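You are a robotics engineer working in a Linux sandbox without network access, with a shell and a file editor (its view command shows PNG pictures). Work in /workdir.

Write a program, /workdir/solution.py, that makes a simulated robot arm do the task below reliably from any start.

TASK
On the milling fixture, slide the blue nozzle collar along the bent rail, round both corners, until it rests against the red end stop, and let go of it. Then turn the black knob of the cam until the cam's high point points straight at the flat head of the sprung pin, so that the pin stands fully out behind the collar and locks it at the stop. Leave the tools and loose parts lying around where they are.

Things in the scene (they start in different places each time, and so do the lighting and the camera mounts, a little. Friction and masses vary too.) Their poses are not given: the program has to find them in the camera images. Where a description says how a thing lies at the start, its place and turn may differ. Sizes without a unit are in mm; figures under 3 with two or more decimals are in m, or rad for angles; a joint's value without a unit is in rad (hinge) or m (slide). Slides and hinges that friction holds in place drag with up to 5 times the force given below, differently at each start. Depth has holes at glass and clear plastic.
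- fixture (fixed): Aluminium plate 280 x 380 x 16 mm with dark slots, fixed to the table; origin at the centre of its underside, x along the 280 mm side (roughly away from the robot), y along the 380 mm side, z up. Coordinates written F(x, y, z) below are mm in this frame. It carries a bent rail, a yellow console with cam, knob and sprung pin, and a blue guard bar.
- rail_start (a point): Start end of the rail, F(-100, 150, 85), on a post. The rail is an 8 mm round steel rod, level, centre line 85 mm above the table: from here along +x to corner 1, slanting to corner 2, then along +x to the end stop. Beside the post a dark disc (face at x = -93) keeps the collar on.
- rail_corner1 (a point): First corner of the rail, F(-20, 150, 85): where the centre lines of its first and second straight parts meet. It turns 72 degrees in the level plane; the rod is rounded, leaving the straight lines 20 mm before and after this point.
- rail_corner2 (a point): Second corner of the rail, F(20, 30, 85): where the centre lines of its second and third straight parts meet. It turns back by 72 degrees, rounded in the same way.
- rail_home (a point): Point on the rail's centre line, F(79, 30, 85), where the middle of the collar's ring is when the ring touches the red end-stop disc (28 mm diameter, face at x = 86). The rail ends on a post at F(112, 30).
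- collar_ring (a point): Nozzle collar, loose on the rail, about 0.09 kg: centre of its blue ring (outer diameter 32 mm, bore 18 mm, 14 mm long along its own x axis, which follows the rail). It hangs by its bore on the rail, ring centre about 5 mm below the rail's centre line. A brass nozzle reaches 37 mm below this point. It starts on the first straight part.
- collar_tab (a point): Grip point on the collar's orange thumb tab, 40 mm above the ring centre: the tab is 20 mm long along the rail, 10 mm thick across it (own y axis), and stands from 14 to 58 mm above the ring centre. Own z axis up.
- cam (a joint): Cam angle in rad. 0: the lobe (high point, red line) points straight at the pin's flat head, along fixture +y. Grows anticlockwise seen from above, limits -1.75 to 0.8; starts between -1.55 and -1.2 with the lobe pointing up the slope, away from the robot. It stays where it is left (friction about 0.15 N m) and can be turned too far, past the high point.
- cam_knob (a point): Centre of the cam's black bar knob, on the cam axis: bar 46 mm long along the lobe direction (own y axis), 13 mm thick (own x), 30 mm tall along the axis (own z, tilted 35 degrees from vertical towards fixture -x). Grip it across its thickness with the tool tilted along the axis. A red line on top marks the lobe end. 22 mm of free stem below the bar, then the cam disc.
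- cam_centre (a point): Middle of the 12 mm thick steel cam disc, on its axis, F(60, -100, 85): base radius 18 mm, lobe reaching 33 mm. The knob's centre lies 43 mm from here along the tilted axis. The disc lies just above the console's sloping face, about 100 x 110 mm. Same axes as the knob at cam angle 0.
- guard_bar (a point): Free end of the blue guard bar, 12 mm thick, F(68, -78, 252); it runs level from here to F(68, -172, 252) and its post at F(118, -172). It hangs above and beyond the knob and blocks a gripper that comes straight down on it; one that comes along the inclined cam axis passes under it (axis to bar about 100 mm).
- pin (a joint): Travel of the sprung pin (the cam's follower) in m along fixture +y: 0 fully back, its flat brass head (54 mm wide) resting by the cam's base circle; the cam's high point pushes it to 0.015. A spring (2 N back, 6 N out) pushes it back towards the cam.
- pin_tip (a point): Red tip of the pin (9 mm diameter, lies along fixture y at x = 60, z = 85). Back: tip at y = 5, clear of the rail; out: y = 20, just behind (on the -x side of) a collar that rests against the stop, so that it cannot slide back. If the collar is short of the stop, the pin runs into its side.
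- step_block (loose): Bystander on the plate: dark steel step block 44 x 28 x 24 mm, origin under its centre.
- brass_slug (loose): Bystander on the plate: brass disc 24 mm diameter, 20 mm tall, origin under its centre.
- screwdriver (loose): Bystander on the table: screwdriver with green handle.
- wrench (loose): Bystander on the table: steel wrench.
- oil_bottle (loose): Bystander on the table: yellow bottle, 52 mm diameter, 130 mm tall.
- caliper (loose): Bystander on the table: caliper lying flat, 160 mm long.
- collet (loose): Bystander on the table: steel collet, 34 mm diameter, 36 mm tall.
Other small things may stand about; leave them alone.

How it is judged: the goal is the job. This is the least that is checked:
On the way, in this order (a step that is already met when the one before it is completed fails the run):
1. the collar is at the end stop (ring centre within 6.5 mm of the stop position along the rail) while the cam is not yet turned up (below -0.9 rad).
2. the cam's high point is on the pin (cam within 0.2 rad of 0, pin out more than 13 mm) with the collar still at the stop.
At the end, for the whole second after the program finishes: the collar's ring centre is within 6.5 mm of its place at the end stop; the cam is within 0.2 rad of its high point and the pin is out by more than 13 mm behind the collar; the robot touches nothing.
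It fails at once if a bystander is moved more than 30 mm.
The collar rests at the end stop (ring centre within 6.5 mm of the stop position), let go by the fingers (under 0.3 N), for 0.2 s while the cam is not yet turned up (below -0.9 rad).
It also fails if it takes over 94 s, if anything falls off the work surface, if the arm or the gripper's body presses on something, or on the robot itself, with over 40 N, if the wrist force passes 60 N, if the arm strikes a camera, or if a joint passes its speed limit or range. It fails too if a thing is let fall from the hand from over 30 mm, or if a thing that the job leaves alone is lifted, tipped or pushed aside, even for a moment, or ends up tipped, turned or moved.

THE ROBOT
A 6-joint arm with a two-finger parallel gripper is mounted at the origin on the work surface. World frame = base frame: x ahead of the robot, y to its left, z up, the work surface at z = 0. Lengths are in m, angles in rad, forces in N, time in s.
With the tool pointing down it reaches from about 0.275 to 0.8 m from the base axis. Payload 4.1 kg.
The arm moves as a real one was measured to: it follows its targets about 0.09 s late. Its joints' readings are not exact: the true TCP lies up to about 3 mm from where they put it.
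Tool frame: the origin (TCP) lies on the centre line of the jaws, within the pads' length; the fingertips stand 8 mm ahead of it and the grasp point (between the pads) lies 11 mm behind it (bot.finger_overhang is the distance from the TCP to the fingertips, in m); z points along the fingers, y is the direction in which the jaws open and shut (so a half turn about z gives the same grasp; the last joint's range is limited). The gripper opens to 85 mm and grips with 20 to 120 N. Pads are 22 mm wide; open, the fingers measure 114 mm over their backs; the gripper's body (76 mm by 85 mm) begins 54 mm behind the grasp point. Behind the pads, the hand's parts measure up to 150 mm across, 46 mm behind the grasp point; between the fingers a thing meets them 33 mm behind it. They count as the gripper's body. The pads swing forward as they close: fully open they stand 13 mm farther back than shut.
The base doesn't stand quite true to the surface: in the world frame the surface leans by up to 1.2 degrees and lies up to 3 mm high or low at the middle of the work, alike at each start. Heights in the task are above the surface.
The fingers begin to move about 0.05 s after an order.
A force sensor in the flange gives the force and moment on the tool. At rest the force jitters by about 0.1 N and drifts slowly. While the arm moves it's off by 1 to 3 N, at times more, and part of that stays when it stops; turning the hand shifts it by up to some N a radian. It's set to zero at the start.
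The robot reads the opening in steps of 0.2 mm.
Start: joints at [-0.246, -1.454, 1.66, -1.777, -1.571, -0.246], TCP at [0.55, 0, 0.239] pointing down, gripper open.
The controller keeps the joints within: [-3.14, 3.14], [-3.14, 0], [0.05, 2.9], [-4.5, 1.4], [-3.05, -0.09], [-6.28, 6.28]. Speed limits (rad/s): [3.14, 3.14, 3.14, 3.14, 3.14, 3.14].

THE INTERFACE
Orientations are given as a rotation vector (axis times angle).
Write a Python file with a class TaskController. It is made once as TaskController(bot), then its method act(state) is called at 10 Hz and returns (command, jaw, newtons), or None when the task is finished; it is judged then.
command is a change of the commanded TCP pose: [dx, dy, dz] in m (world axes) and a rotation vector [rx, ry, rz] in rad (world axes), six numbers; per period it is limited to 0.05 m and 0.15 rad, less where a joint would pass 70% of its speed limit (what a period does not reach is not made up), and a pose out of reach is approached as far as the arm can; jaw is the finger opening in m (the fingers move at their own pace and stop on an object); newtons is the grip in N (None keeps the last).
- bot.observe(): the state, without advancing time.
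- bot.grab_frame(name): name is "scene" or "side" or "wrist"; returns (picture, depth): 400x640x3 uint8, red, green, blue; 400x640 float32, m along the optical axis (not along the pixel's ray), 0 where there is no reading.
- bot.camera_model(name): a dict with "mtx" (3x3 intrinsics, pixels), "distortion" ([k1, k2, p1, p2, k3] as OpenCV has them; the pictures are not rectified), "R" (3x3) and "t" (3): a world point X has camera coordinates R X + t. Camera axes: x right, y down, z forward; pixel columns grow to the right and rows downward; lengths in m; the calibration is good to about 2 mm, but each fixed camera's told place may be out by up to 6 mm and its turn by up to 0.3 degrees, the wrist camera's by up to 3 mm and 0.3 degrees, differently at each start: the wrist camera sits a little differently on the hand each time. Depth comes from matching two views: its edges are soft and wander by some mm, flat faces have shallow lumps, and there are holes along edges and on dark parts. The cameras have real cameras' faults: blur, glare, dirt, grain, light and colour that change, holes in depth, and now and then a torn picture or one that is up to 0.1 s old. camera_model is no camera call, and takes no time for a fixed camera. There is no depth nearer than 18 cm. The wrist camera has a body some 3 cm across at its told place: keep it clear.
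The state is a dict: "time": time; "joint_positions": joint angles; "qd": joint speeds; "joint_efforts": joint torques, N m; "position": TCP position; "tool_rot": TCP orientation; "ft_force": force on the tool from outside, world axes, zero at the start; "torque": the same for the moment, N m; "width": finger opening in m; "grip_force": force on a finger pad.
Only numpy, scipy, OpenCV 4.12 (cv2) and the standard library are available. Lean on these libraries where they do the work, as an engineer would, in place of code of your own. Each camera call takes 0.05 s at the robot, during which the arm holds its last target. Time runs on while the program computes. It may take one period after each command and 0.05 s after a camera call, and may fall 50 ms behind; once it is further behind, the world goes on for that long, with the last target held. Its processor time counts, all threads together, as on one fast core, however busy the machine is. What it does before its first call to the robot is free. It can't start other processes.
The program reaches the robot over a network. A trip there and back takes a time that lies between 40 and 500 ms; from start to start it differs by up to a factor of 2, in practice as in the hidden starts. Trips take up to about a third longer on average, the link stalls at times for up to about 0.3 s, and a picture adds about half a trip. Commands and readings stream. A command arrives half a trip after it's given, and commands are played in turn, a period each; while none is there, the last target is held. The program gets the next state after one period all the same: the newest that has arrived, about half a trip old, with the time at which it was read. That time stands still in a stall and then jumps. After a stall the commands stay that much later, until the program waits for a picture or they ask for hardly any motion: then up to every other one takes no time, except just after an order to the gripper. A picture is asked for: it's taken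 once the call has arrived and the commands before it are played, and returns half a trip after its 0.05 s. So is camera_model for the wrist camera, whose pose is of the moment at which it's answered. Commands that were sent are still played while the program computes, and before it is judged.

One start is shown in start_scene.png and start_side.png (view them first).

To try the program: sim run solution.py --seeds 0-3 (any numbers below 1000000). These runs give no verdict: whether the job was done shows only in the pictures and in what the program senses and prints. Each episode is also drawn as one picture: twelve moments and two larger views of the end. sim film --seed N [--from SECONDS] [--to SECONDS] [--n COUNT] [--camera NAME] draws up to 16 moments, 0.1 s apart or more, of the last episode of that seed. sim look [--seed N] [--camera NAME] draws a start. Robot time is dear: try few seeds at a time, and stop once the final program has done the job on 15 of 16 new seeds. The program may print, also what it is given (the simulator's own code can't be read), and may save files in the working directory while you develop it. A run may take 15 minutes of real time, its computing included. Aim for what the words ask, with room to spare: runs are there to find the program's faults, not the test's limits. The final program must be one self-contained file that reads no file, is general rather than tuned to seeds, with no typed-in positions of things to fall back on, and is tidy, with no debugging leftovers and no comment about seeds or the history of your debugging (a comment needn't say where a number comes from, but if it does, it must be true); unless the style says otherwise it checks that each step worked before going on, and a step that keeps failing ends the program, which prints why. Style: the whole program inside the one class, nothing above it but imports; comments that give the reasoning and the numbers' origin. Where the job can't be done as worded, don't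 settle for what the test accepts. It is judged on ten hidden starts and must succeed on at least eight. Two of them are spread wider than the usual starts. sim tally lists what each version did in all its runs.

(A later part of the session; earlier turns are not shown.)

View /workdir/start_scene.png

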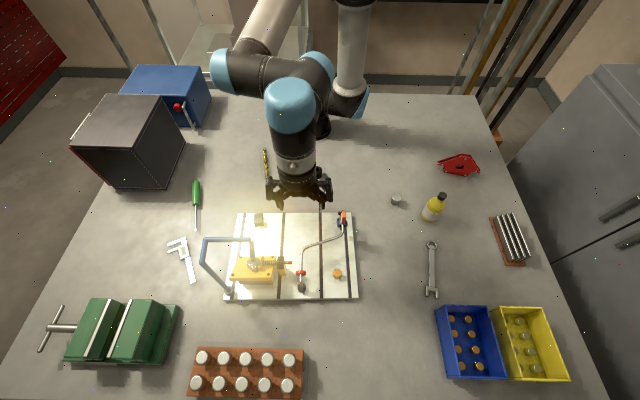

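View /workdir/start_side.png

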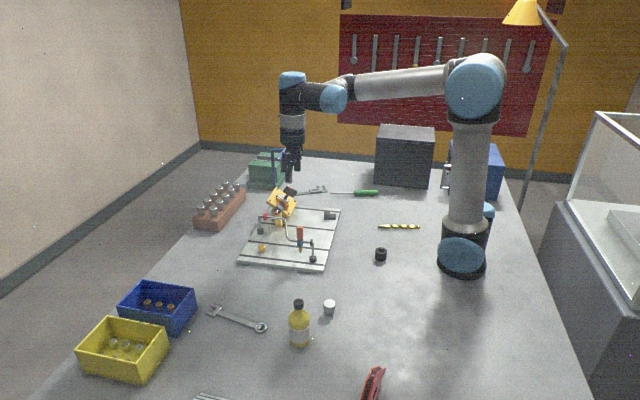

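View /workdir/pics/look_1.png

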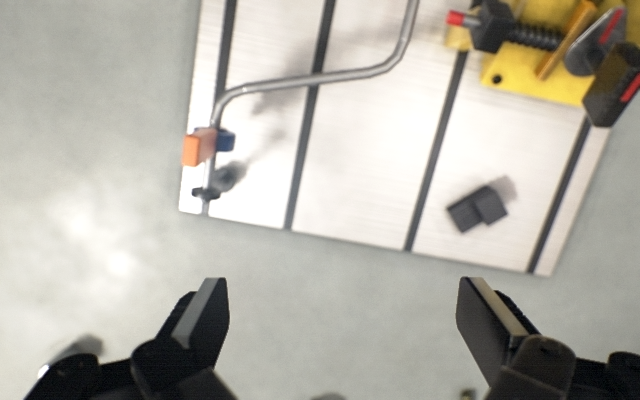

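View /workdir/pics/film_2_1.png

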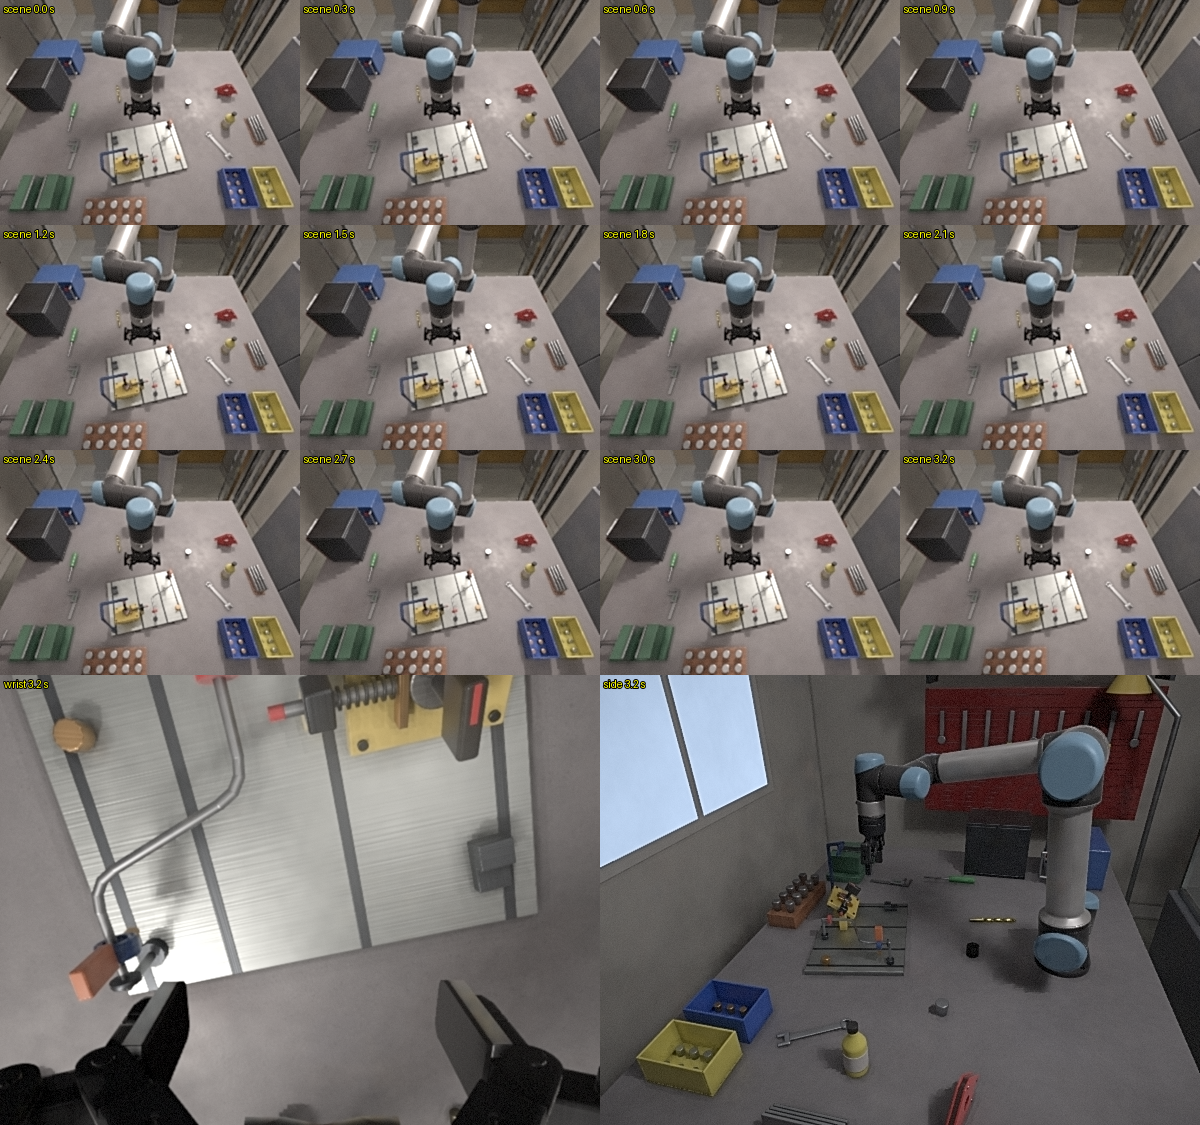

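```bash
cd /workdir/dev; cat > util.py <<'E'
import numpy as np, cv2, pickle
def cloud(depth,m):
    v,u=np.mgrid[:400,:640]
    n=cv2.undistortPoints(np.stack([u,v],-1).reshape(-1,1,2).astype(np.float32),m['mtx'],m['distortion']).reshape(400,640,2)
    P=np.dstack([n*depth[...,None],depth]); W=(P-m['t'])@m['R']; W[depth==0]=np.nan
    return W
def col(z,a,b):
    c=cv2.applyColorMap(np.clip(np.nan_to_num((z-a)/(b-a))*255,0,255).astype(np.uint8),cv2.COLORMAP_TURBO); c[np.isnan(z)]=0; return c
E
cat > v0.py <<'E'
from util import *
import glob
for i,f in enumerate(sorted(glob.glob('p0_*.pkl'))):
    d=pickle.load(open(f,'rb')); rows=[]
    for c in('scene','side','wrist'):
        (im,dp),m=d[c]; W=cloud(dp,m)
        rows.append(np.hstack([im[...,::-1],col(W[...,2],-.02,.15)]))
    cv2.imwrite('o%d.png'%i,np.vstack(rows))
E
python3 v0.py
```

View /workdir/dev/o0.png

View /workdir/dev/o1.png

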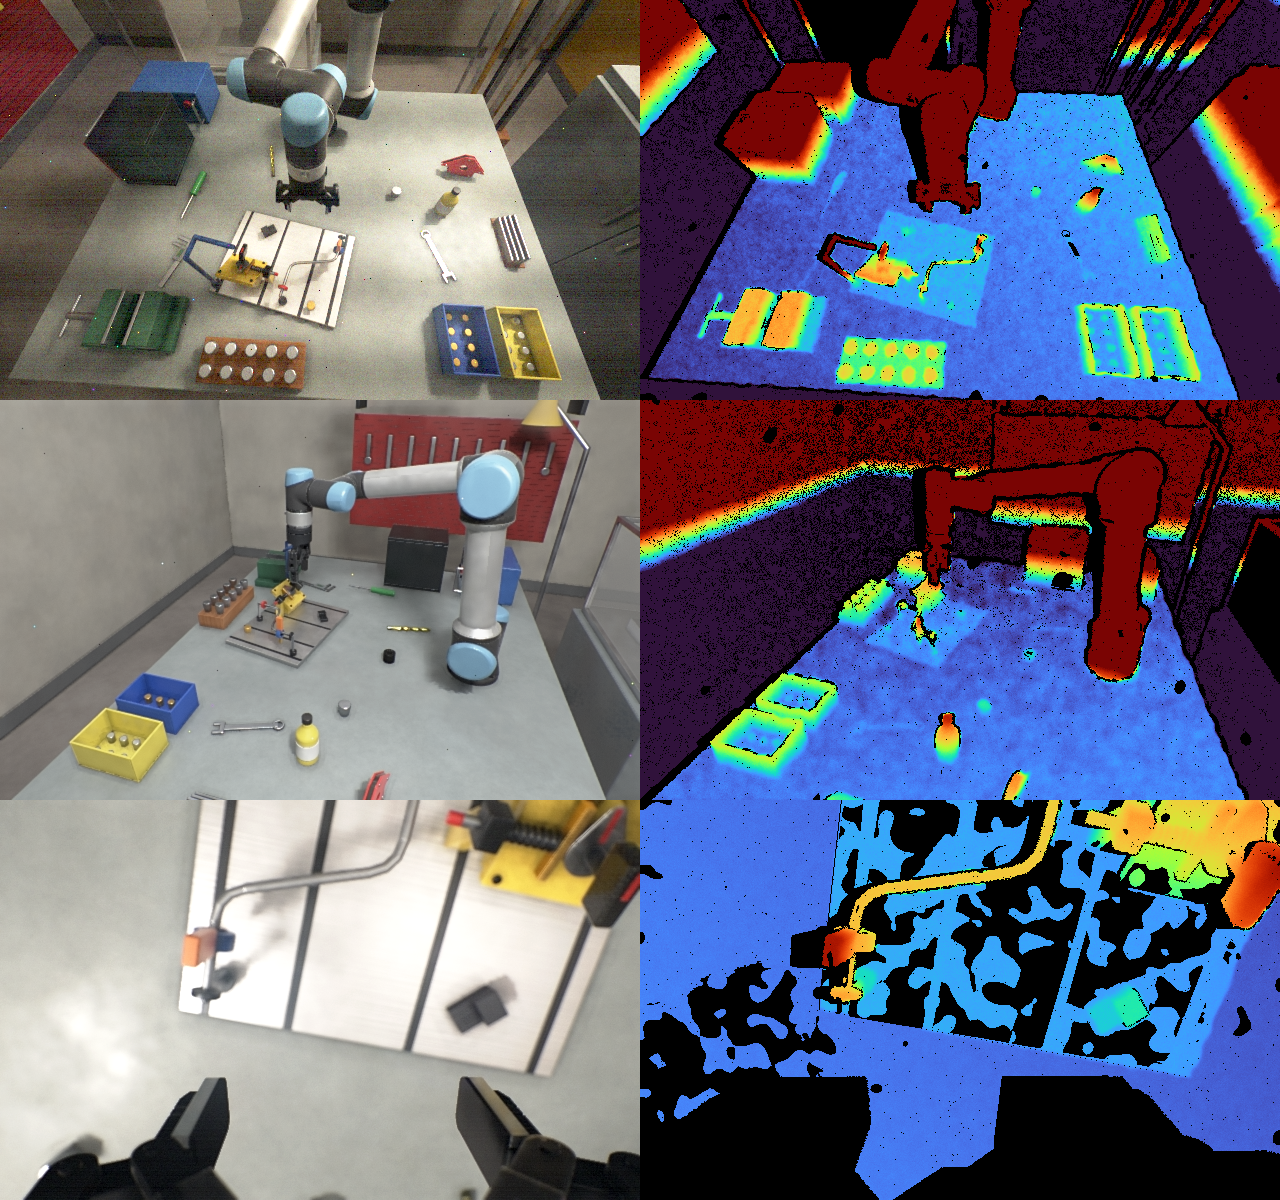

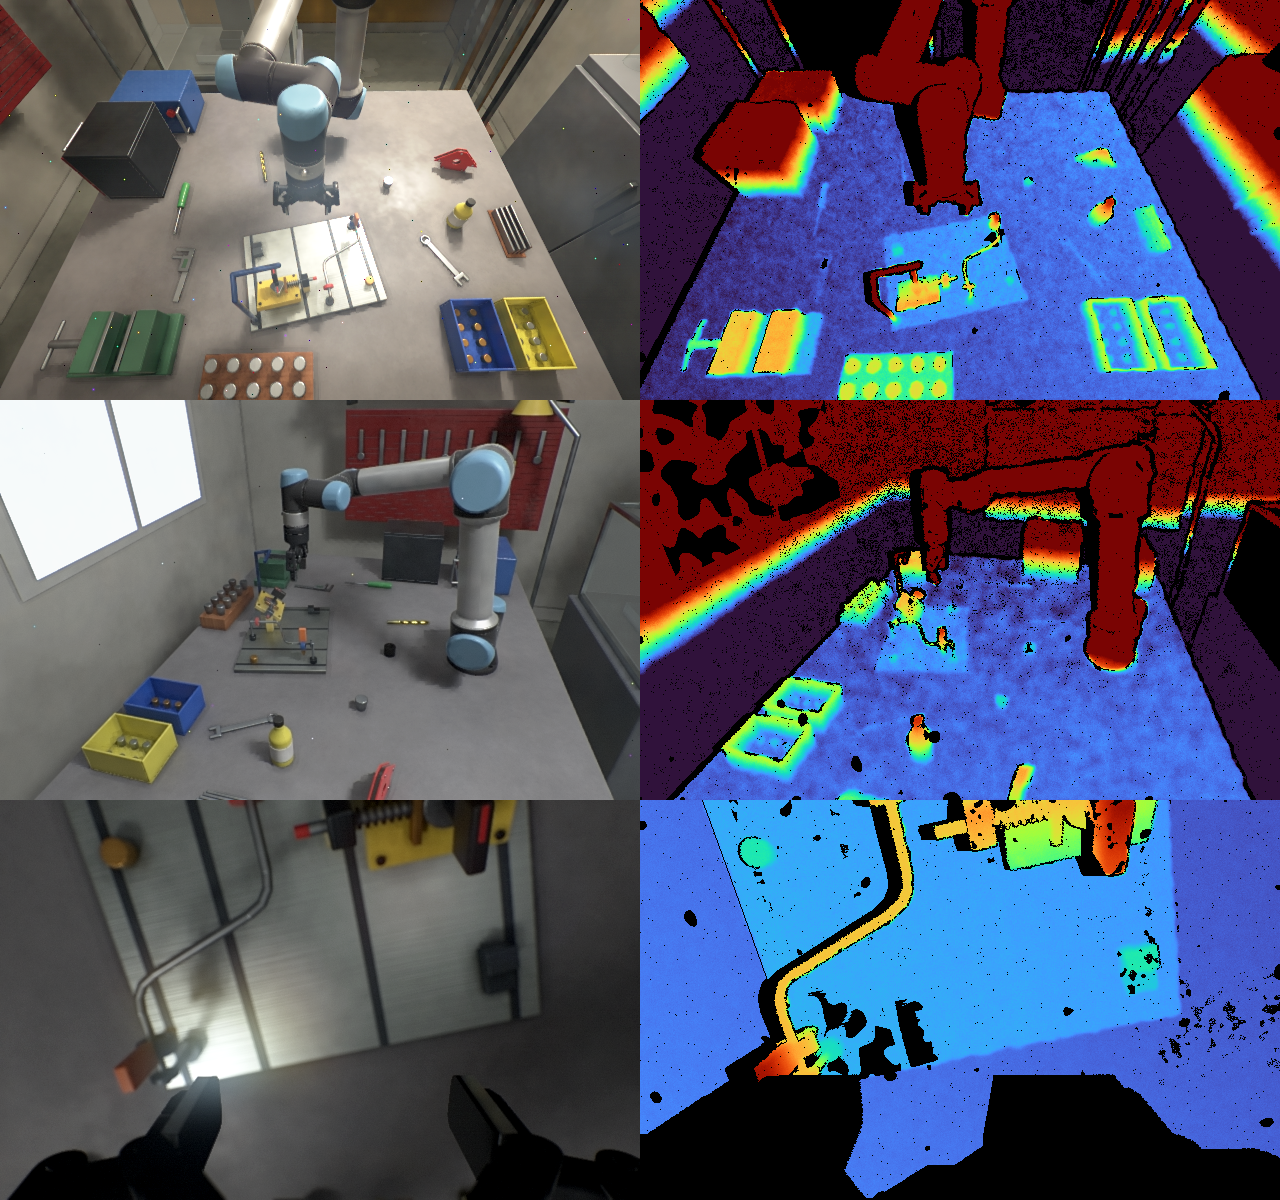

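```bash
cd /workdir/dev; cat > base.py <<'E'
import cv2
import numpy as np
from scipy.optimize import least_squares
from scipy.spatial import cKDTree
from scipy.spatial.transform import Rotation


class TaskController:
    RAIL_Z=0.085
    def __init__(self, bot):
        cv2.setNumThreads(1)
        self.bot = bot
        self.rays = {}
        self.jaw, self.grip = 0.085, 40.0
        self.script = None
        self.rail, self.heading = self.rail_model()
    def act(self, state):
        self.state = state
        if self.script is None:
            self.p = np.array(state["position"]); self.R = Rotation.from_rotvec(state["tool_rot"])
            self.script = self.job()
        return next(self.script, None)
    @staticmethod
    def rail_model():
        bend = np.arctan2(0.120, 0.040)
        arc = bend * 0.020 / np.tan(bend / 2)
        ends = np.cumsum([0, 0.060, arc, np.hypot(0.120, 0.040) - 0.040, arc, 0.046])
        s = np.arange(0, ends[-1], 0.0005)
        heading = np.interp(s, ends, [0, 0, -bend, -bend, 0, 0])
        mid=np.interp(s[:-1]+.00025, ends, [0, 0, -bend, -bend, 0, 0])
        steps = 0.0005 * np.c_[np.cos(mid), np.sin(mid), 0 * mid]
        return np.cumsum(np.vstack([[-0.100, 0.150, 0.085], steps]), axis=0), heading
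    def step(self, p, R):
        c = np.r_[p - self.p, (R * self.R.inv()).as_rotvec()]
        self.p, self.R = np.array(p), R
        return c, self.jaw, self.grip
    def hold(self, n):
        for _ in range(n): yield self.step(self.p, self.R)
    def move(self, p, R=None, speed=0.2, turn=None):
        p0, R0 = self.p, self.R
        if turn is None: turn = np.zeros(3) if R is None else (R * R0.inv()).as_rotvec()
        n = int(np.ceil(15 * max(np.linalg.norm(p - p0) / speed, np.linalg.norm(turn) / 1.4))) + 2
        for u in np.arange(1, n + 1) / n:
            u = u * u * (3 - 2 * u)
            yield self.step(p0 + u * (p - p0), Rotation.from_rotvec(u * turn) * R0)
    def cloud(self, name, depth, m):
        if name not in self.rays:
            uv = np.mgrid[:400, :640][::-1].reshape(2, -1).T.astype(np.float32)
            xy = cv2.undistortPoints(uv[:, None], m["mtx"], m["distortion"]).reshape(400, 640, 2)
            self.rays[name] = np.dstack([xy, np.ones((400, 640))])
        return (self.rays[name] * np.where(depth > 0, depth, np.nan)[..., None] - m["t"]) @ m["R"]
    @staticmethod
    def plane(P, bands):
        A = np.c_[P[:, :2], np.ones(len(P))]
        c = np.array([0, 0, np.median(P[:, 2])])
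        for band in bands:
            k = abs(A @ c - P[:, 2]) < band
            c = np.linalg.lstsq(A[k], P[k, 2], rcond=None)[0]
        return c
    def coarse(self, P):
        P = P[(P[..., 0] > 0.2) & (P[..., 0] < 1.0) & (abs(P[..., 1]) < 0.5)]
        c = self.plane(P[abs(P[:, 2]) < 0.03][::5], (0.02, 0.01, 0.006, 0.005))
        h = P[:, 2] - P[:, :2] @ c[:2] - c[2]
        cell = 0.005
        def grid(lo, hi):
            k = (h > lo) & (h < hi)
            return np.histogram2d(P[k, 0], P[k, 1], (160, 200), [[0.2, 1.0], [-0.5, 0.5]])[0] > 0
        maps = np.dstack([grid(0.009, 0.025) * 1.0 - grid(-0.02, 0.007), grid(0.06, 0.11), grid(0.225, 0.275)]).astype(np.float32)
        g = (np.mgrid[:105, :105].reshape(2, -1).T - 52) * cell
        rail = cKDTree(self.rail[::4, :2]); 
        best = (-1,)
        for yaw in np.radians(np.arange(-60, 61, 3)):
            x, y = (g @ Rotation.from_euler("z", yaw).as_matrix()[:2, :2]).T
            out = np.maximum(abs(x) - 0.140, abs(y) - 0.190)
            rim = -np.sign(out) * (abs(out) < 0.025)
            rod = rail.query(np.c_[x, y], distance_upper_bound=0.008)[0] < 1
            bar = (abs(x - 0.068) < 0.010) & (abs(y + 0.125) < 0.047)
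            T = np.dstack([(w * t / abs(t).sum()).reshape(105, 105) for w, t in ((1.0, rim), (0.3, rod), (0.2, bar))]).astype(np.float32)
            _, sc, _, (j, i) = cv2.minMaxLoc(cv2.matchTemplate(maps, T, cv2.TM_CCORR))
            if sc > best[0]: best = (sc, 0.2 + (i + 52.5) * cell, -0.5 + (j + 52.5) * cell, yaw)
        sc, x, y, yaw = best
        return sc, np.array([x, y, c @ [x, y, 1]]), self.lean(c) * Rotation.from_euler("z", yaw), yaw, c
    @staticmethod
    def lean(c):
        return Rotation.from_rotvec([c[1], -c[0], 0])
E
cat > t1.py <<'E'
from base import *; import pickle,glob,time
T=TaskController(None); print(T.rail[[0,-1]])
for f in sorted(glob.glob('p0_*.pkl')):
    d=pickle.load(open(f,'rb')); (im,dp),m=d['scene']; t=time.time()
    r=T.coarse(T.cloud('scene',dp,m)); print(r[0],r[1],r[3],r[4],time.time()-t)
E
python3 t1.py
cat > probe1_tail.py <<'E'
    def job(self):
        import pickle,time
        b=self.bot; D={}
        im,dp=b.grab_frame('scene'); m=b.camera_model('scene'); D['scene']=(im,dp,m)
        sc,o,F,yaw,c=self.coarse(self.cloud('scene',dp,m)); print(sc,o,yaw,c); D['coarse']=(o,F.as_rotvec())
        def snap(k):
            yield from self.hold(5)
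            fr=[b.grab_frame('wrist') for _ in range(2)]; m=b.camera_model('wrist'); st=b.observe()
            D[k]=(fr,m,st); print(k,st['time'],(st['position']-self.p)*1e3,(Rotation.from_rotvec(st['tool_rot'])*self.R.inv()).as_rotvec(),st['ft_force'],st['joint_positions'])
        down=lambda a:F*Rotation.from_euler('z',a)*Rotation.from_euler('x',np.pi)
        yield from self.move(self.p+[0,0,.06])
        yield from self.move(o+F.apply([0,.03,.30]),down(0))
        yield from snap('A')
        yield from self.move(self.p,turn=F.apply([0,0,-np.pi/2]))
        yield from snap('A2')
        yield from self.move(self.p,turn=F.apply([0,0,-np.pi/2]))
        yield from snap('B')
        yield from self.move(o+F.apply([-.06,.15,.20]))
        yield from snap('C')
        yield from self.move(o+F.apply([.079,.03,.20]))
        yield from snap('D')
        tilt=Rotation.from_euler('y',-np.radians(35)); ax=tilt.apply([0,0,1])
        knob=lambda a:F*tilt*Rotation.from_euler('z',a-np.pi/2)*Rotation.from_euler('x',np.pi)
        yield from self.move(o+F.apply([-.04,.03,.23]))
        yield from self.move(o+F.apply(np.array([.06,-.1,.085])+ax*.14),knob(-1.4))
        yield from snap('K')
        yield from self.move(self.p,knob(0))
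        yield from snap('K0')
        pickle.dump(D,open('/workdir/dev/p1_%d.pkl'%(time.time()*10%1e7),'wb'))
E
cat base.py probe1_tail.py > probe1.py
```

```text
[[-0.1         0.15        0.085     ]
 [ 0.08569045  0.02999987  0.085     ]]
1.0735706090927124 [ 0.6025   -0.0725    0.002141] -0.20943951023931956 [-0.0091364   0.01550779  0.00877   ] 1.082956075668335
1.0777497291564941 [ 0.6025      0.0075     -0.00275814] 0.20943951023931956 [-0.00367367  0.0147604  -0.00065545] 0.9417006969451904
```

```bash
cd /workdir; sim run dev/probe1.py --seeds 2-5; ls dev
```

```text
seed 2: ran (25.92 s, 0.69 s of it while the program computed)
  peaks (forces smoothed over 0.04 s; joint_speed as a share of its limit): {'wrist_N': 1.62, 'joint_speed': 0.39}
  printed:
    1.0367705821990967 [ 0.6075     -0.0625     -0.00225141] -0.15707963267948966 [-0.00458351  0.01659924  0.00157053]
    A 3.9833 [ 0.0083501  -0.01290594  0.00864774] [-1.03923246e-05 -2.53554761e-05 -1.88979382e-05] [-0.50132372 -0.39129743  0.08945533] [-0.287844 -1.309956  1.333356 -1.585116 -1.556184 -0.130812]
    A2 7.4167 [ 0.00423225 -0.0041894  -0.00088319] [-1.89676512e-07  9.22448240e-06 -1.05705488e-05] [-3.75193775 -1.21755053 -0.49029829] [-0.287832 -1.309944  1.333356 -1.585092 -1.556184  1.439988]
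    B 10.9333 [ 0.00795723 -0.00946853  0.00973973] [ 7.94787980e-06 -5.82645365e-06 -1.43542754e-05] [-5.16309476  2.95702127  0.0322365 ] [-0.287844 -1.309944  1.333332 -1.58508  -1.556172  3.010776]
    C 13.9833 [-0.00474304 -0.01341724 -0.00887279] [-3.97560797e-06  4.45615180e-05 -1.95933360e-05] [-4.74715374  2.29132062  0.04402913] [-0.08202  -1.35948   1.649496 -1.85484  -1.554636  3.216624]
    D 17.2583 [ 0.00248031 -0.00509464  0.00664581] [ 1.24405416e-05  7.87158797e-06 -1.31873534e-05] [-5.03566015  3.28853868  0.48928822] [-0.27054  -1.089516  1.284216 -1.756632 -1.556016  3.02808 ]
    K 21.3083 [ 0.00527406 -0.00491237  0.00046204] [1.01045340e-05 1.17350784e-05 4.20939796e-06] [-5.2354138   2.49433141 -1.80177569] [-0.62688  -1.525344  2.136924 -2.728584 -1.298964  2.582508]
    K0 24.5167 [ 0.0002068  -0.00881819 -0.00485062] [-2.00209560e-06  2.31566664e-05 -1.48425533e-05] [-4.76294048 -0.61956104 -0.6986735 ] [-0.62688  -1.525344  2.136936 -2.728596 -1.298988  1.182516]
seed 3: ran (24.15 s, 0.71 s of it while the program computed)
  peaks (forces smoothed over 0.04 s; joint_speed as a share of its limit): {'wrist_N': 1.32, 'joint_speed': 0.39}
  printed:
    0.8912149667739868 [ 0.5275      0.0025     -0.00200168] 0.0 [-0.00244954  0.0095129  -0.00073333]
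    A 3.5083 [-0.00485475 -0.00108794 -0.00635758] [-7.96572880e-06  2.32483184e-05  4.96052890e-06] [ 0.14202769 -0.45103754 -0.5903638 ] [-0.204576 -1.521252  1.580964 -1.626156 -1.561992 -0.2046  ]
    A2 6.6833 [-9.81211971e-05 -1.13523813e-02 -4.47757240e-04] [ 1.36661010e-06  8.98149515e-06 -1.07651821e-05] [ 0.2711096  -3.32935957 -0.36470868] [-0.2046   -1.521252  1.580952 -1.626156 -1.56198   1.366188]
    B 9.9333 [-0.00035636 -0.00178126 -0.00981089] [ 1.31071720e-05  6.57852013e-06 -2.49023907e-06] [-3.14588403 -3.87187111 -0.15021785] [-0.204588 -1.521252  1.580976 -1.62618  -1.561968  2.936988]
    C 12.75 [-0.00910538 -0.00034367 -0.01078426] [1.40611336e-05 1.62676234e-05 6.25209581e-06] [-3.1726008  -4.17971426 -0.16617249] [ 0.029868 -1.569396  1.88814  -1.88736  -1.5612    3.171444]
    D 15.85 [-0.00325775 -0.00968918 -0.0062356 ] [ 1.08529277e-05 -2.76484715e-06 -1.61115268e-06] [-3.86184067 -2.90387296 -0.3469076 ] [-0.175968 -1.293192  1.57194  -1.845468 -1.561848  2.965608]
    K 19.6583 [-0.00125508 -0.00422871 -0.0019045 ] [7.57166185e-06 2.06680180e-06 1.17262705e-05] [-2.77881452 -2.9631346  -1.17608583] [-0.648084 -1.735728  2.318904 -2.656512 -1.21188   2.418768]
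    K0 22.775 [ 0.00257803 -0.00387586 -0.00204755] [3.76010076e-06 8.47755239e-06 1.13822454e-05] [-0.22735734 -2.97542651  0.61003452] [-0.648072 -1.735716  2.318892 -2.656512 -1.211892  1.018776]
seed 4: ran (25.63 s, 0.69 s of it while the program computed)
  peaks (forces smoothed over 0.04 s; joint_speed as a share of its limit): {'wrist_N': 1.33, 'joint_speed': 0.39}
  printed:
    1.037578821182251 [ 0.5925     -0.0325      0.00895975] -0.15707963267948966 [-0.00732492  0.01315249  0.01372722]
    A 3.8417 [ 0.00561684 -0.00568712  0.00532535] [-7.13857141e-06 -1.64899705e-05  3.14238021e-06] [-0.90628354  1.01890074  0.08007454] [-0.241836 -1.347012  1.351404 -1.564944 -1.559784 -0.084816]
    A2 7.25 [ 0.00355636 -0.00124599  0.00182392] [-1.31559973e-05  9.89126491e-06 -4.05833751e-07] [ 2.23013762  8.10727122 -0.0197023 ] [-0.241824 -1.347     1.351392 -1.56492  -1.559796  1.485996]
    B 10.675 [ 0.00113377 -0.00458131  0.00069176] [ 1.42908735e-06  1.85590382e-05 -4.20314327e-06] [10.02966902  5.2388756   0.12619753] [-0.241836 -1.347     1.351392 -1.564908 -1.559784  3.056784]
    C 13.6917 [ 0.00610484 -0.00619701  0.01161947] [ 6.75227135e-06 -2.11148201e-06 -9.48178594e-06] [10.06661279  5.41730017 -0.02140035] [-0.027048 -1.384896  1.651452 -1.829676 -1.55784   3.271584]
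    D 16.8333 [ 0.00882665 -0.0020258   0.01081487] [ 7.45630739e-06 -9.88981525e-06  7.77845228e-06] [9.75674169 5.45401079 0.15970658] [-0.230112 -1.132296  1.319196 -1.747572 -1.559652  3.068496]
    K 20.8583 [-0.00320724 -0.002296   -0.00193827] [ 1.90153301e-05  2.11204981e-05 -1.02171722e-05] [7.02527298 7.53163689 2.0851218 ] [-0.583476 -1.5969    2.174808 -2.70378  -1.325412  2.618376]
    K0 24.225 [ 0.00107483 -0.00479182 -0.00176425] [-1.34707552e-05  1.26436043e-05 -7.56826808e-06] [ 1.11935428  8.64692875 -1.81111679] [-0.583464 -1.596888  2.174808 -2.703816 -1.325436  1.218372]
seed 5: ran (22.77 s, 0.7 s of it while the program computed)
  peaks (forces smoothed over 0.04 s; joint_speed as a share of its limit): {'wrist_N': 1.44, 'joint_speed': 0.39}
  printed:
    0.9436521530151367 [ 0.5375     -0.0025      0.00697101] -0.10471975511965978 [-0.0072529   0.00983169  0.01089402]
    A 3.1667 [-0.00424514 -0.00223778 -0.00313513] [ 3.90500861e-06  9.63525551e-06 -1.73233579e-05] [ 0.52978982 -0.1598623   0.1336418 ] [-0.208392 -1.484424  1.517352 -1.594584 -1.562676 -0.103692]
    A2 6.225 [-0.00543071  0.00126805 -0.00149846] [ 1.33097535e-05 -4.78755960e-06  2.89238093e-06] [ 6.26531815 -4.04450307 -0.22560611] [-0.208392 -1.484436  1.517364 -1.594596 -1.562664  1.467084]
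    B 9.275 [-0.0001297   0.00334384  0.00081749] [-3.50877173e-06 -2.56317084e-05 -6.70082036e-07] [ 2.75133727 -9.10045516 -0.04222584] [-0.20838  -1.484436  1.517364 -1.59462  -1.562676  3.037896]
    C 12.0167 [-0.00479491 -0.00364099 -0.0114648 ] [-8.43371627e-06  1.30622010e-05 -1.04974277e-05] [ 2.94760972 -9.13281055  0.08817116] [ 0.028788 -1.51098   1.801716 -1.854552 -1.560768  3.275076]
    D 14.7917 [-0.00179459 -0.00271713 -0.00371741] [-2.84716063e-06 -1.22712390e-05 -1.27620653e-05] [ 2.032533   -8.62096941  0.04458011] [-0.193584 -1.264992  1.510908 -1.807716 -1.562544  3.052704]
    K 18.4333 [-0.00803641  0.00096287 -0.01736257] [ 1.90104735e-05  1.21862485e-05 -7.17401212e-06] [-2.19120132 -7.51828796 -0.45091448] [-0.612276 -1.745892  2.305896 -2.668932 -1.284948  2.545416]
    K0 21.4 [-0.00436724 -0.00857152  0.00459214] [-3.93778911e-06 -1.70665915e-05 -1.58786076e-05] [ 0.14470088 -2.66868981  0.72738926] [-0.612288 -1.745916  2.305872 -2.66892  -1.284948  1.145412]
seed 2 drawn, picture: /workdir/pics/film_6_2.png
seed 3 drawn, picture: /workdir/pics/film_6_3.png
seed 4 drawn, picture: /workdir/pics/film_6_4.png
seed 5 drawn, picture: /workdir/pics/film_6_5.png
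4 run
base.py
o0.png
o1.png
p0_171704.pkl
p0_171712.pkl
p1_2173995.pkl
p1_2174014.pkl
p1_2174044.pkl
probe0.py
probe1.py
probe1_tail.py
t1.py
util.py
v0.py
```

```bash
cd /workdir/dev; cat > v1.py <<'E'
from util import *
import glob
fs=sorted(glob.glob('p1_*.pkl'))
for name,keys in(('oA',['A','B']),('oK',['K','K0']),('oC',['C','D'])):
    rows=[]
    for f in fs:
        d=pickle.load(open(f,'rb')); r=[]
        for k in keys:
            fr,m,st=d[k]; im,dp=fr[0]; W=cloud(dp,m)
            r+= [im[...,::-1],col(W[...,2],-.02,.15)]
        rows.append(np.hstack(r))
    cv2.imwrite(name+'.png',cv2.resize(np.vstack(rows),None,fx=.75,fy=.75,interpolation=cv2.INTER_AREA))
E
python3 v1.py
```

View /workdir/dev/oA.png

View /workdir/dev/oK.png

View /workdir/dev/oC.png

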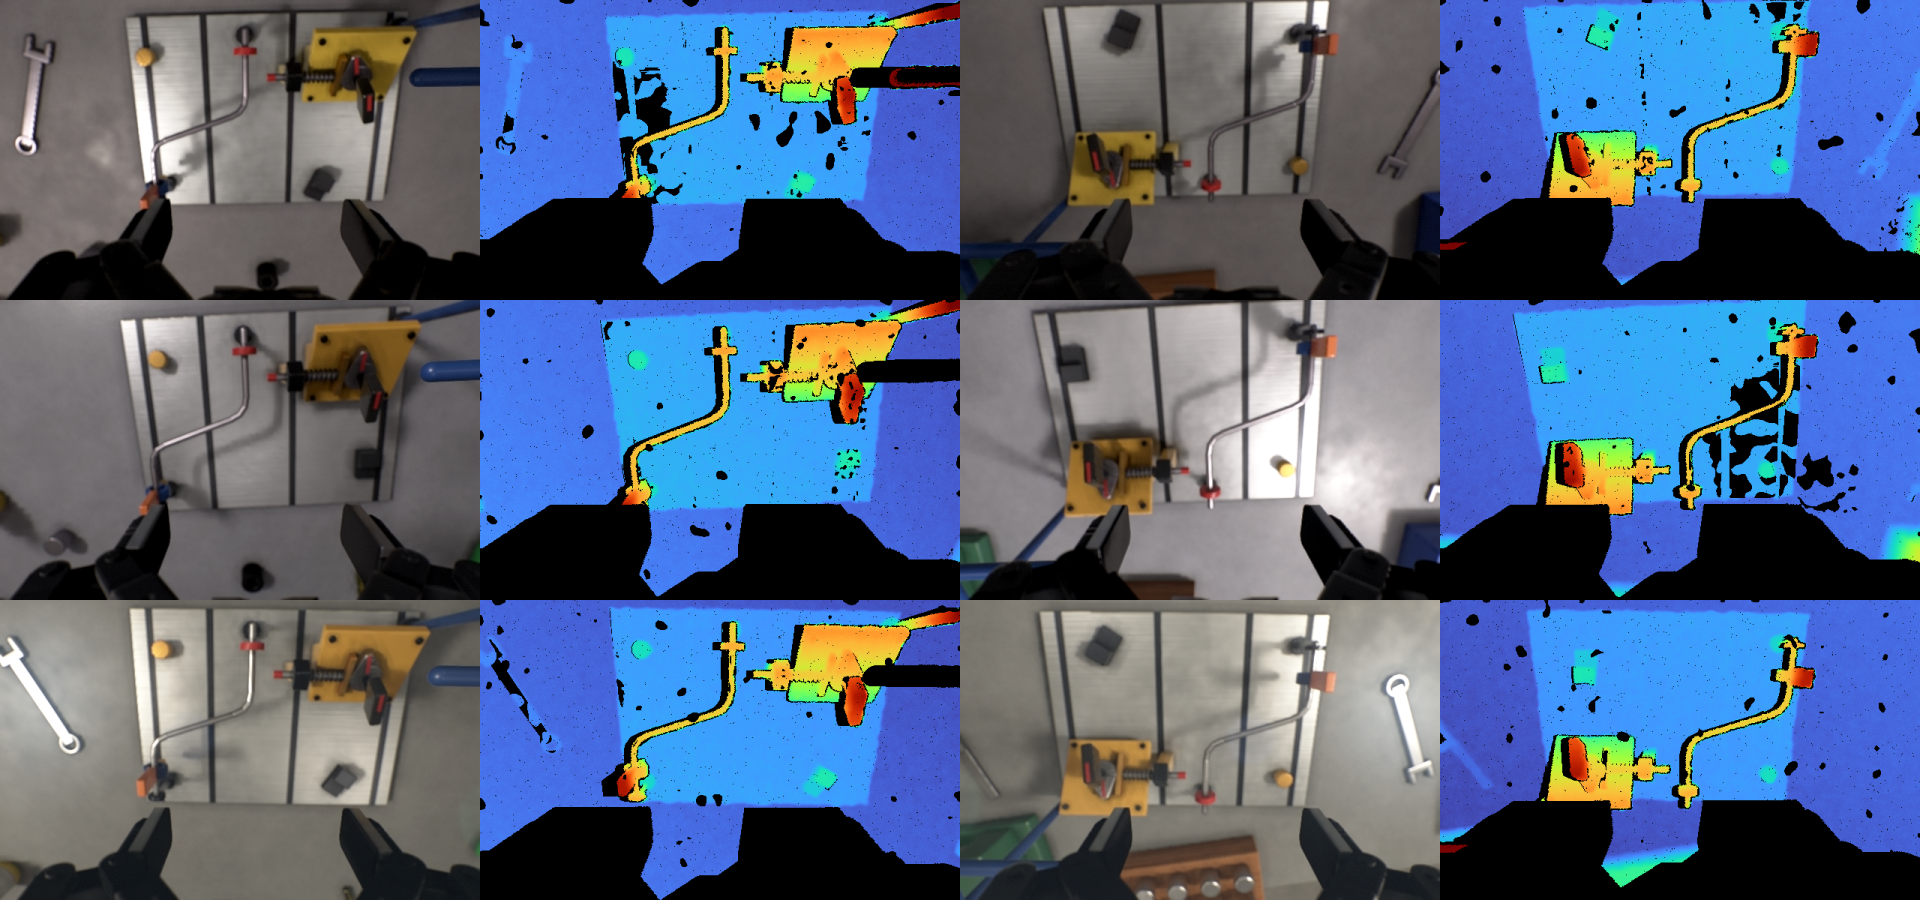

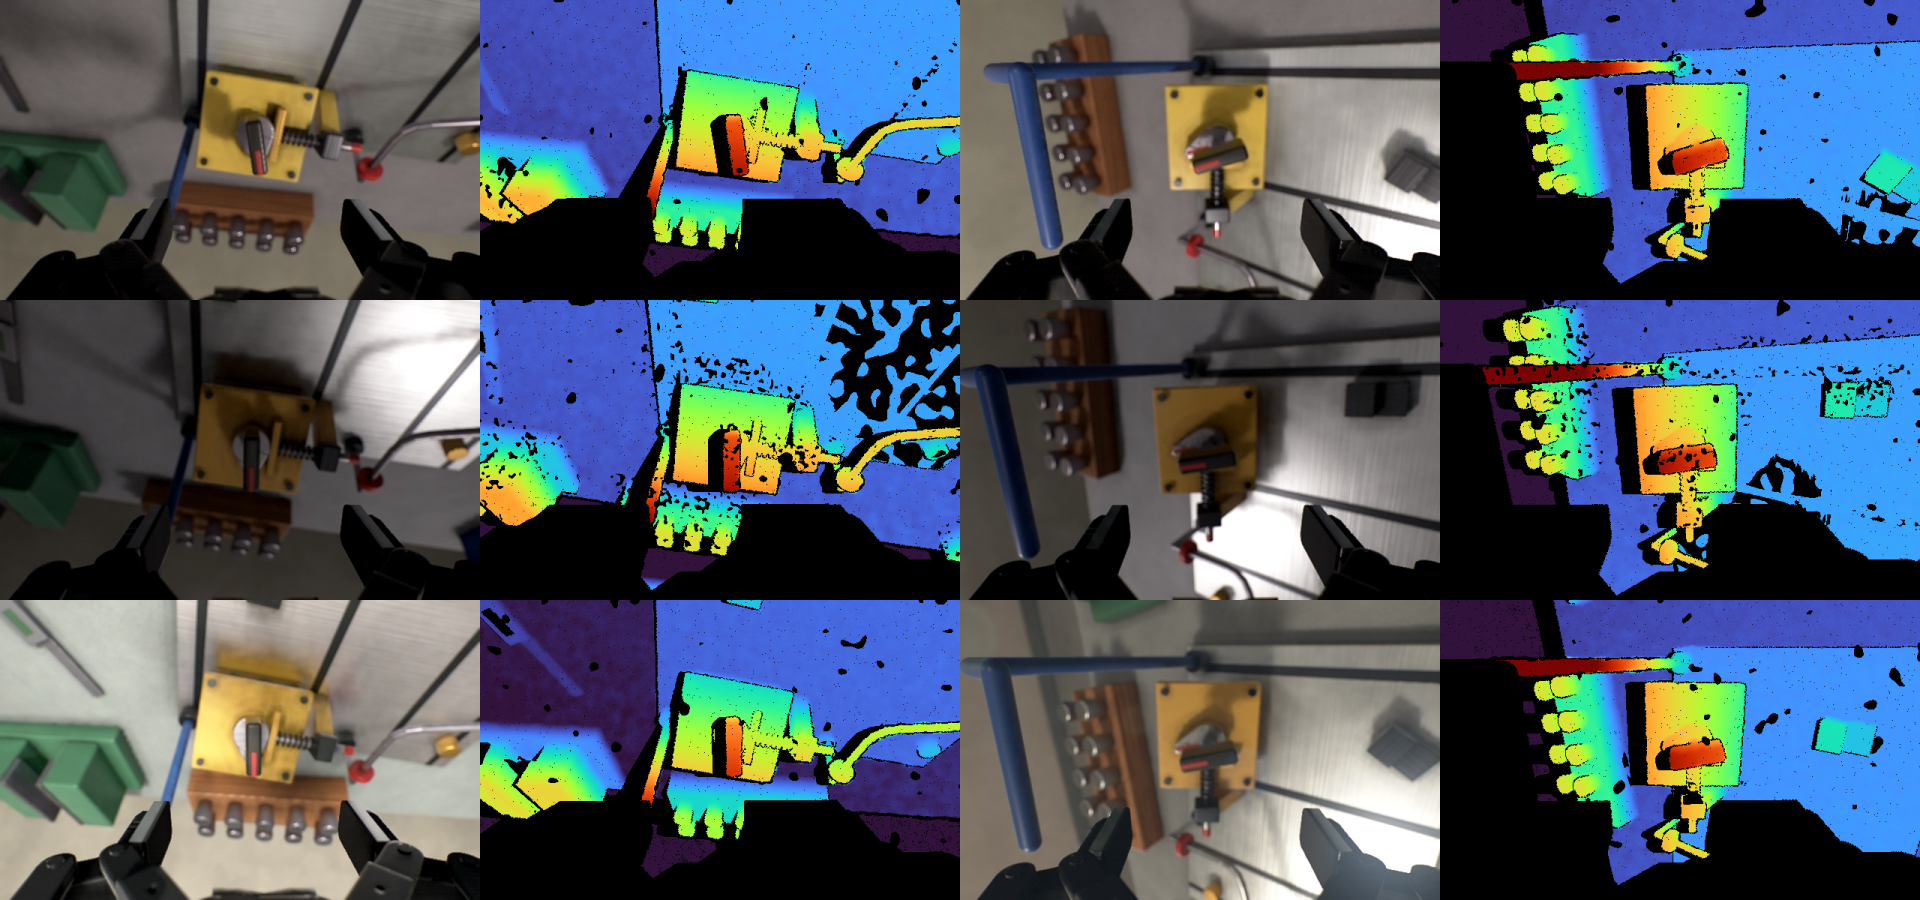

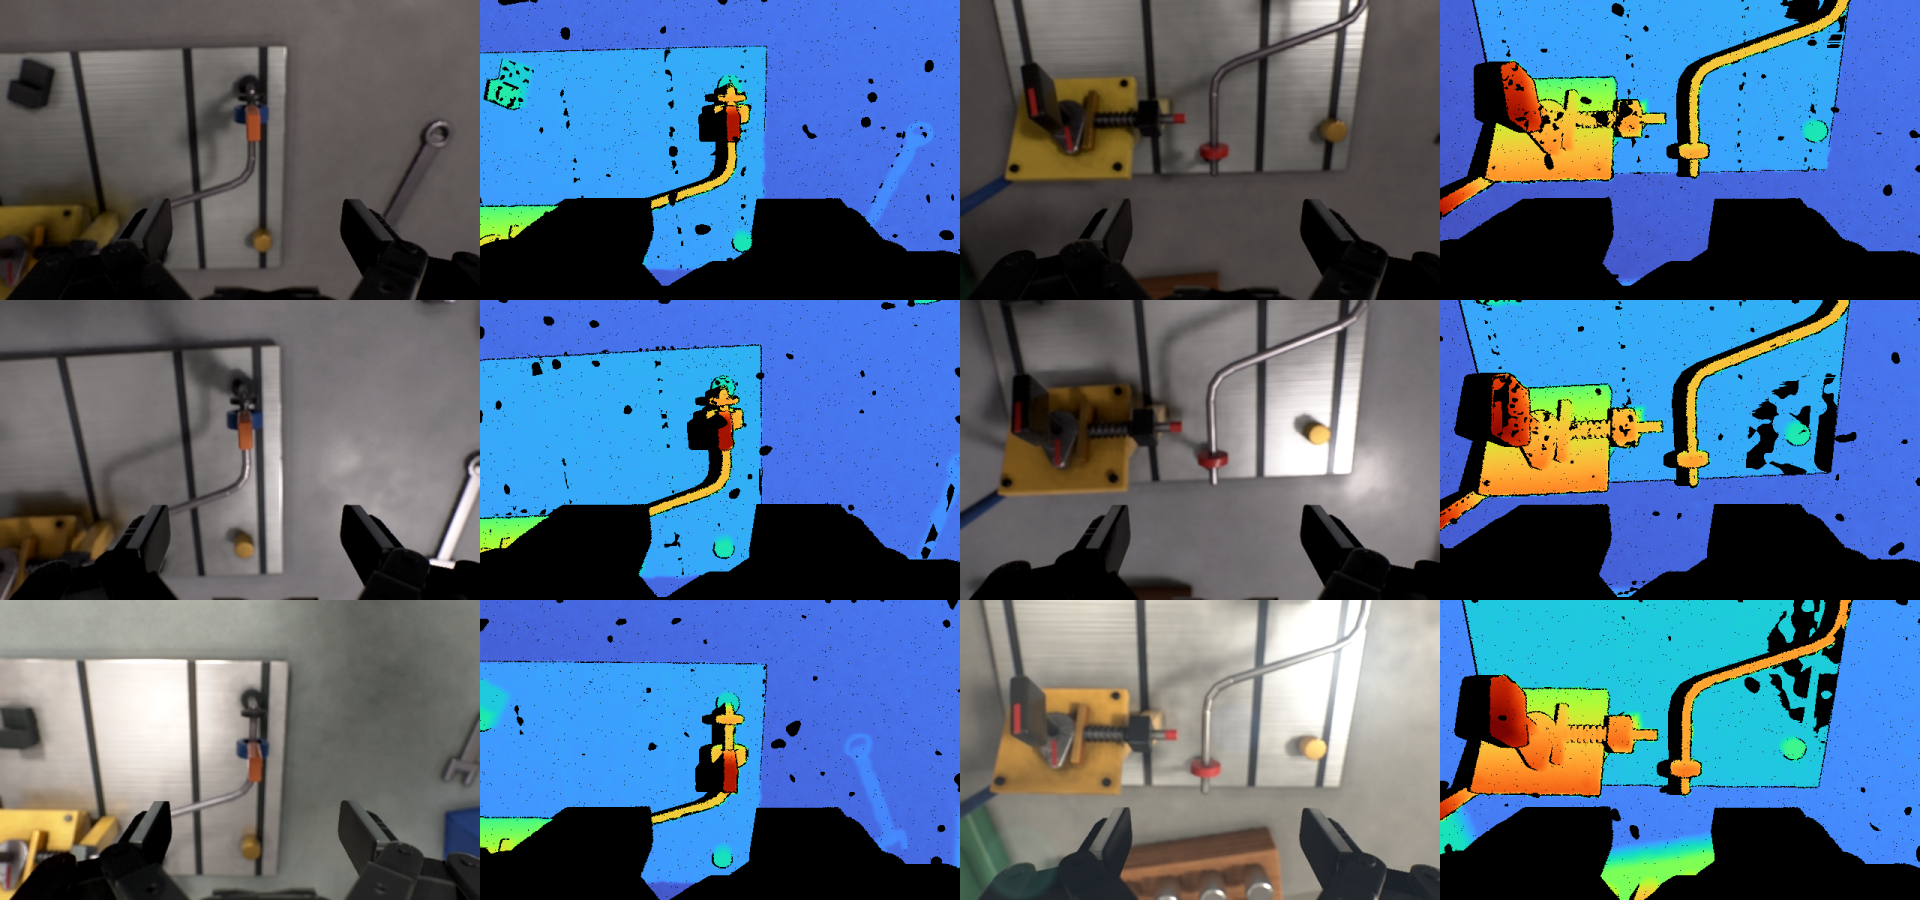

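```bash
cd /workdir/dev; cat > t2.py <<'E'
from base import *; import pickle,glob,time
np.set_printoptions(precision=2,suppress=True,linewidth=200)
T=TaskController(None); tree=cKDTree(T.rail[:,:2])
for f in sorted(glob.glob('p1_*.pkl')):
    d=pickle.load(open(f,'rb')); o,F=d['coarse']; F=Rotation.from_rotvec(F); print(f,o*1e3)
    for k in ['A','A2','B','C','D','K','K0']:
        fr,m,st=d[k]
        for im,dp in fr:
            W=T.cloud('wrist',dp,m).reshape(-1,3); W=W[np.isfinite(W[:,0])]; P=F.inv().apply(W-o)
            on=(abs(P[:,0])<.13)&(abs(P[:,1])<.18)&(P[:,2]<.05)
            c=T.plane(P[on][::3],(.02,.008,.003,.002))
            off=((abs(P[:,0])>.16)|(abs(P[:,1])>.21))&(abs(P[:,2])<.03)&(np.hypot(P[:,0],P[:,1])<.35)
            c2=T.plane(P[off][::3],(.02,.008,.003,.002))
            h=P[:,2]-P[:,:2]@c[:2]-c[2]
            r=(tree.query(P[:,:2],distance_upper_bound=.015)[0]<1)&(abs(h-.07)<.012)&(P[:,0]>-.03)&(P[:,0]<.07)
            print(k,'plate',c*1e3,'sd',np.median(abs(h[on])).round(5)*1e3,'table',c2*1e3,'rail h',np.median(h[r]).round(4)*1e3 if r.any() else 0)
E
python3 t2.py
```

```text
p1_2173995.pkl [537.5   -2.5    6.97]
A plate [-2.37  1.11  9.6 ] sd 0.7 table [-2.78  1.64 -6.44] rail h 71.9
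A plate [-2.62  1.75  9.57] sd 0.68 table [-3.22  1.72 -6.42] rail h 71.8
A2 plate [-2.86  0.97  9.56] sd 0.71 table [-2.6   1.14 -6.47] rail h 71.8
A2 plate [-3.    1.49  9.55] sd 0.7 table [-2.54  0.89 -6.44] rail h 72.0
B plate [-3.51  1.04  9.54] sd 0.69 table [-3.27  0.82 -6.44] rail h 71.7
B plate [-3.18  0.79  9.55] sd 0.69 table [-3.16  0.91 -6.46] rail h 71.9
C plate [-3.34 -0.12  9.26] sd 0.58 table [-2.86 -0.58 -6.74] rail h 71.8
C plate [-3.14 -0.34  9.27] sd 0.5900000000000001 table [-2.77 -0.63 -6.73] rail h 71.7
D plate [-2.98  0.71  9.95] sd 0.58 table [-2.94  0.65 -6.1 ] rail h 72.1
D plate [-3.2   1.    9.92] sd 0.58 table [-2.98  0.7  -6.1 ] rail h 72.1
K plate [-3.36 -0.1   6.72] sd 0.64 table [-2.95  0.28 -9.2 ] rail h 70.7
K plate [-3.37 -0.19  6.71] sd 0.65 table [-3.3   0.06 -9.22] rail h 71.0
K0 plate [-2.14  0.6   7.66] sd 0.73 table [-1.86  0.07 -8.55] rail h 71.3
K0 plate [-2.85 -0.03  7.54] sd 0.7200000000000001 table [-1.67 -0.21 -8.67] rail h 71.8
p1_2174014.pkl [527.5   2.5  -2. ]
A plate [-8.82  5.01 19.4 ] sd 0.67 table [-9.14  5.11  3.28] rail h 72.2
A plate [-8.87  5.28 19.36] sd 0.67 table [-9.5   5.17  3.27] rail h 72.3
A2 plate [-4.04  3.82 19.42] sd 0.65 table [-4.48  3.14  3.33] rail h 72.2
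A2 plate [-4.38  4.16 19.43] sd 0.65 table [-4.37  3.26  3.32] rail h 72.2
B plate [-6.17 -1.06 19.58] sd 0.67 table [-5.91 -1.31  3.47] rail h 72.2
B plate [-5.79 -1.53 19.59] sd 0.67 table [-6.32 -1.36  3.48] rail h 72.0
C plate [-5.65 -2.39 20.02] sd 0.53 table [-6.21 -2.63  3.88] rail h 71.9
C plate [-5.93 -2.34 20.01] sd 0.53 table [-6.04 -2.76  3.91] rail h 71.8
D plate [-5.84 -1.62 20.24] sd 0.58 table [-5.91 -1.71  4.1 ] rail h 72.5
D plate [-5.71 -1.62 20.23] sd 0.57 table [-5.82 -1.71  4.08] rail h 72.5
K plate [-4.4  -1.97 17.82] sd 0.5900000000000001 table [-5.66 -3.03  1.7 ] rail h 70.8
K plate [-4.18 -2.31 17.77] sd 0.5900000000000001 table [-5.68 -2.84  1.7 ] rail h 71.0
K0 plate [-3.97  0.11 18.01] sd 0.65 table [-3.31  0.59  1.8 ] rail h 71.8
K0 plate [-3.39  0.58 18.07] sd 0.64 table [-4.01  0.61  1.9 ] rail h 71.6
p1_2174044.pkl [607.5  -62.5   -2.25]
A plate [-4.57 -6.84 17.14] sd 0.67 table [-4.76 -6.94  1.  ] rail h 72.0
A plate [-4.49 -6.72 17.14] sd 0.67 table [-4.58 -6.84  1.02] rail h 72.1
A2 plate [-5.75 -5.31 17.09] sd 0.69 table [-6.08 -5.34  0.99] rail h 72.2
A2 plate [-5.44 -4.91 17.15] sd 0.69 table [-6.02 -5.4   0.95] rail h 72.1
B plate [-2.85 -8.02 15.92] sd 0.73 table [-2.96 -7.73 -0.15] rail h 72.0
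B plate [-2.75 -7.92 15.94] sd 0.73 table [-2.76 -7.82 -0.09] rail h 71.8
C plate [-4.34 -4.84 16.95] sd 0.5599999999999999 table [-4.11 -5.3   0.86] rail h 71.8
C plate [-4.43 -4.97 16.95] sd 0.5599999999999999 table [-4.02 -5.25  0.86] rail h 71.8
D plate [-6.42 -8.21 28.61] sd 0.57 table [-6.48 -8.16 12.52] rail h 72.3
D plate [-2.84 -8.16 16.4 ] sd 0.6 table [-2.22 -7.95  0.32] rail h 72.3
K plate [-0.03 -8.21  3.27] sd 0.65 table [  0.89  -8.33 -12.91] rail h 71.1
K plate [-0.12 -8.05  3.25] sd 0.65 table [  0.77  -8.14 -12.9 ] rail h 71.3
K0 plate [-2.55 -9.03 14.61] sd 0.8 table [-1.83 -8.46 -1.51] rail h 72.1
K0 plate [-3.12 -9.31 14.54] sd 0.8099999999999999 table [-1.77 -8.3  -1.52] rail h 71.9
```

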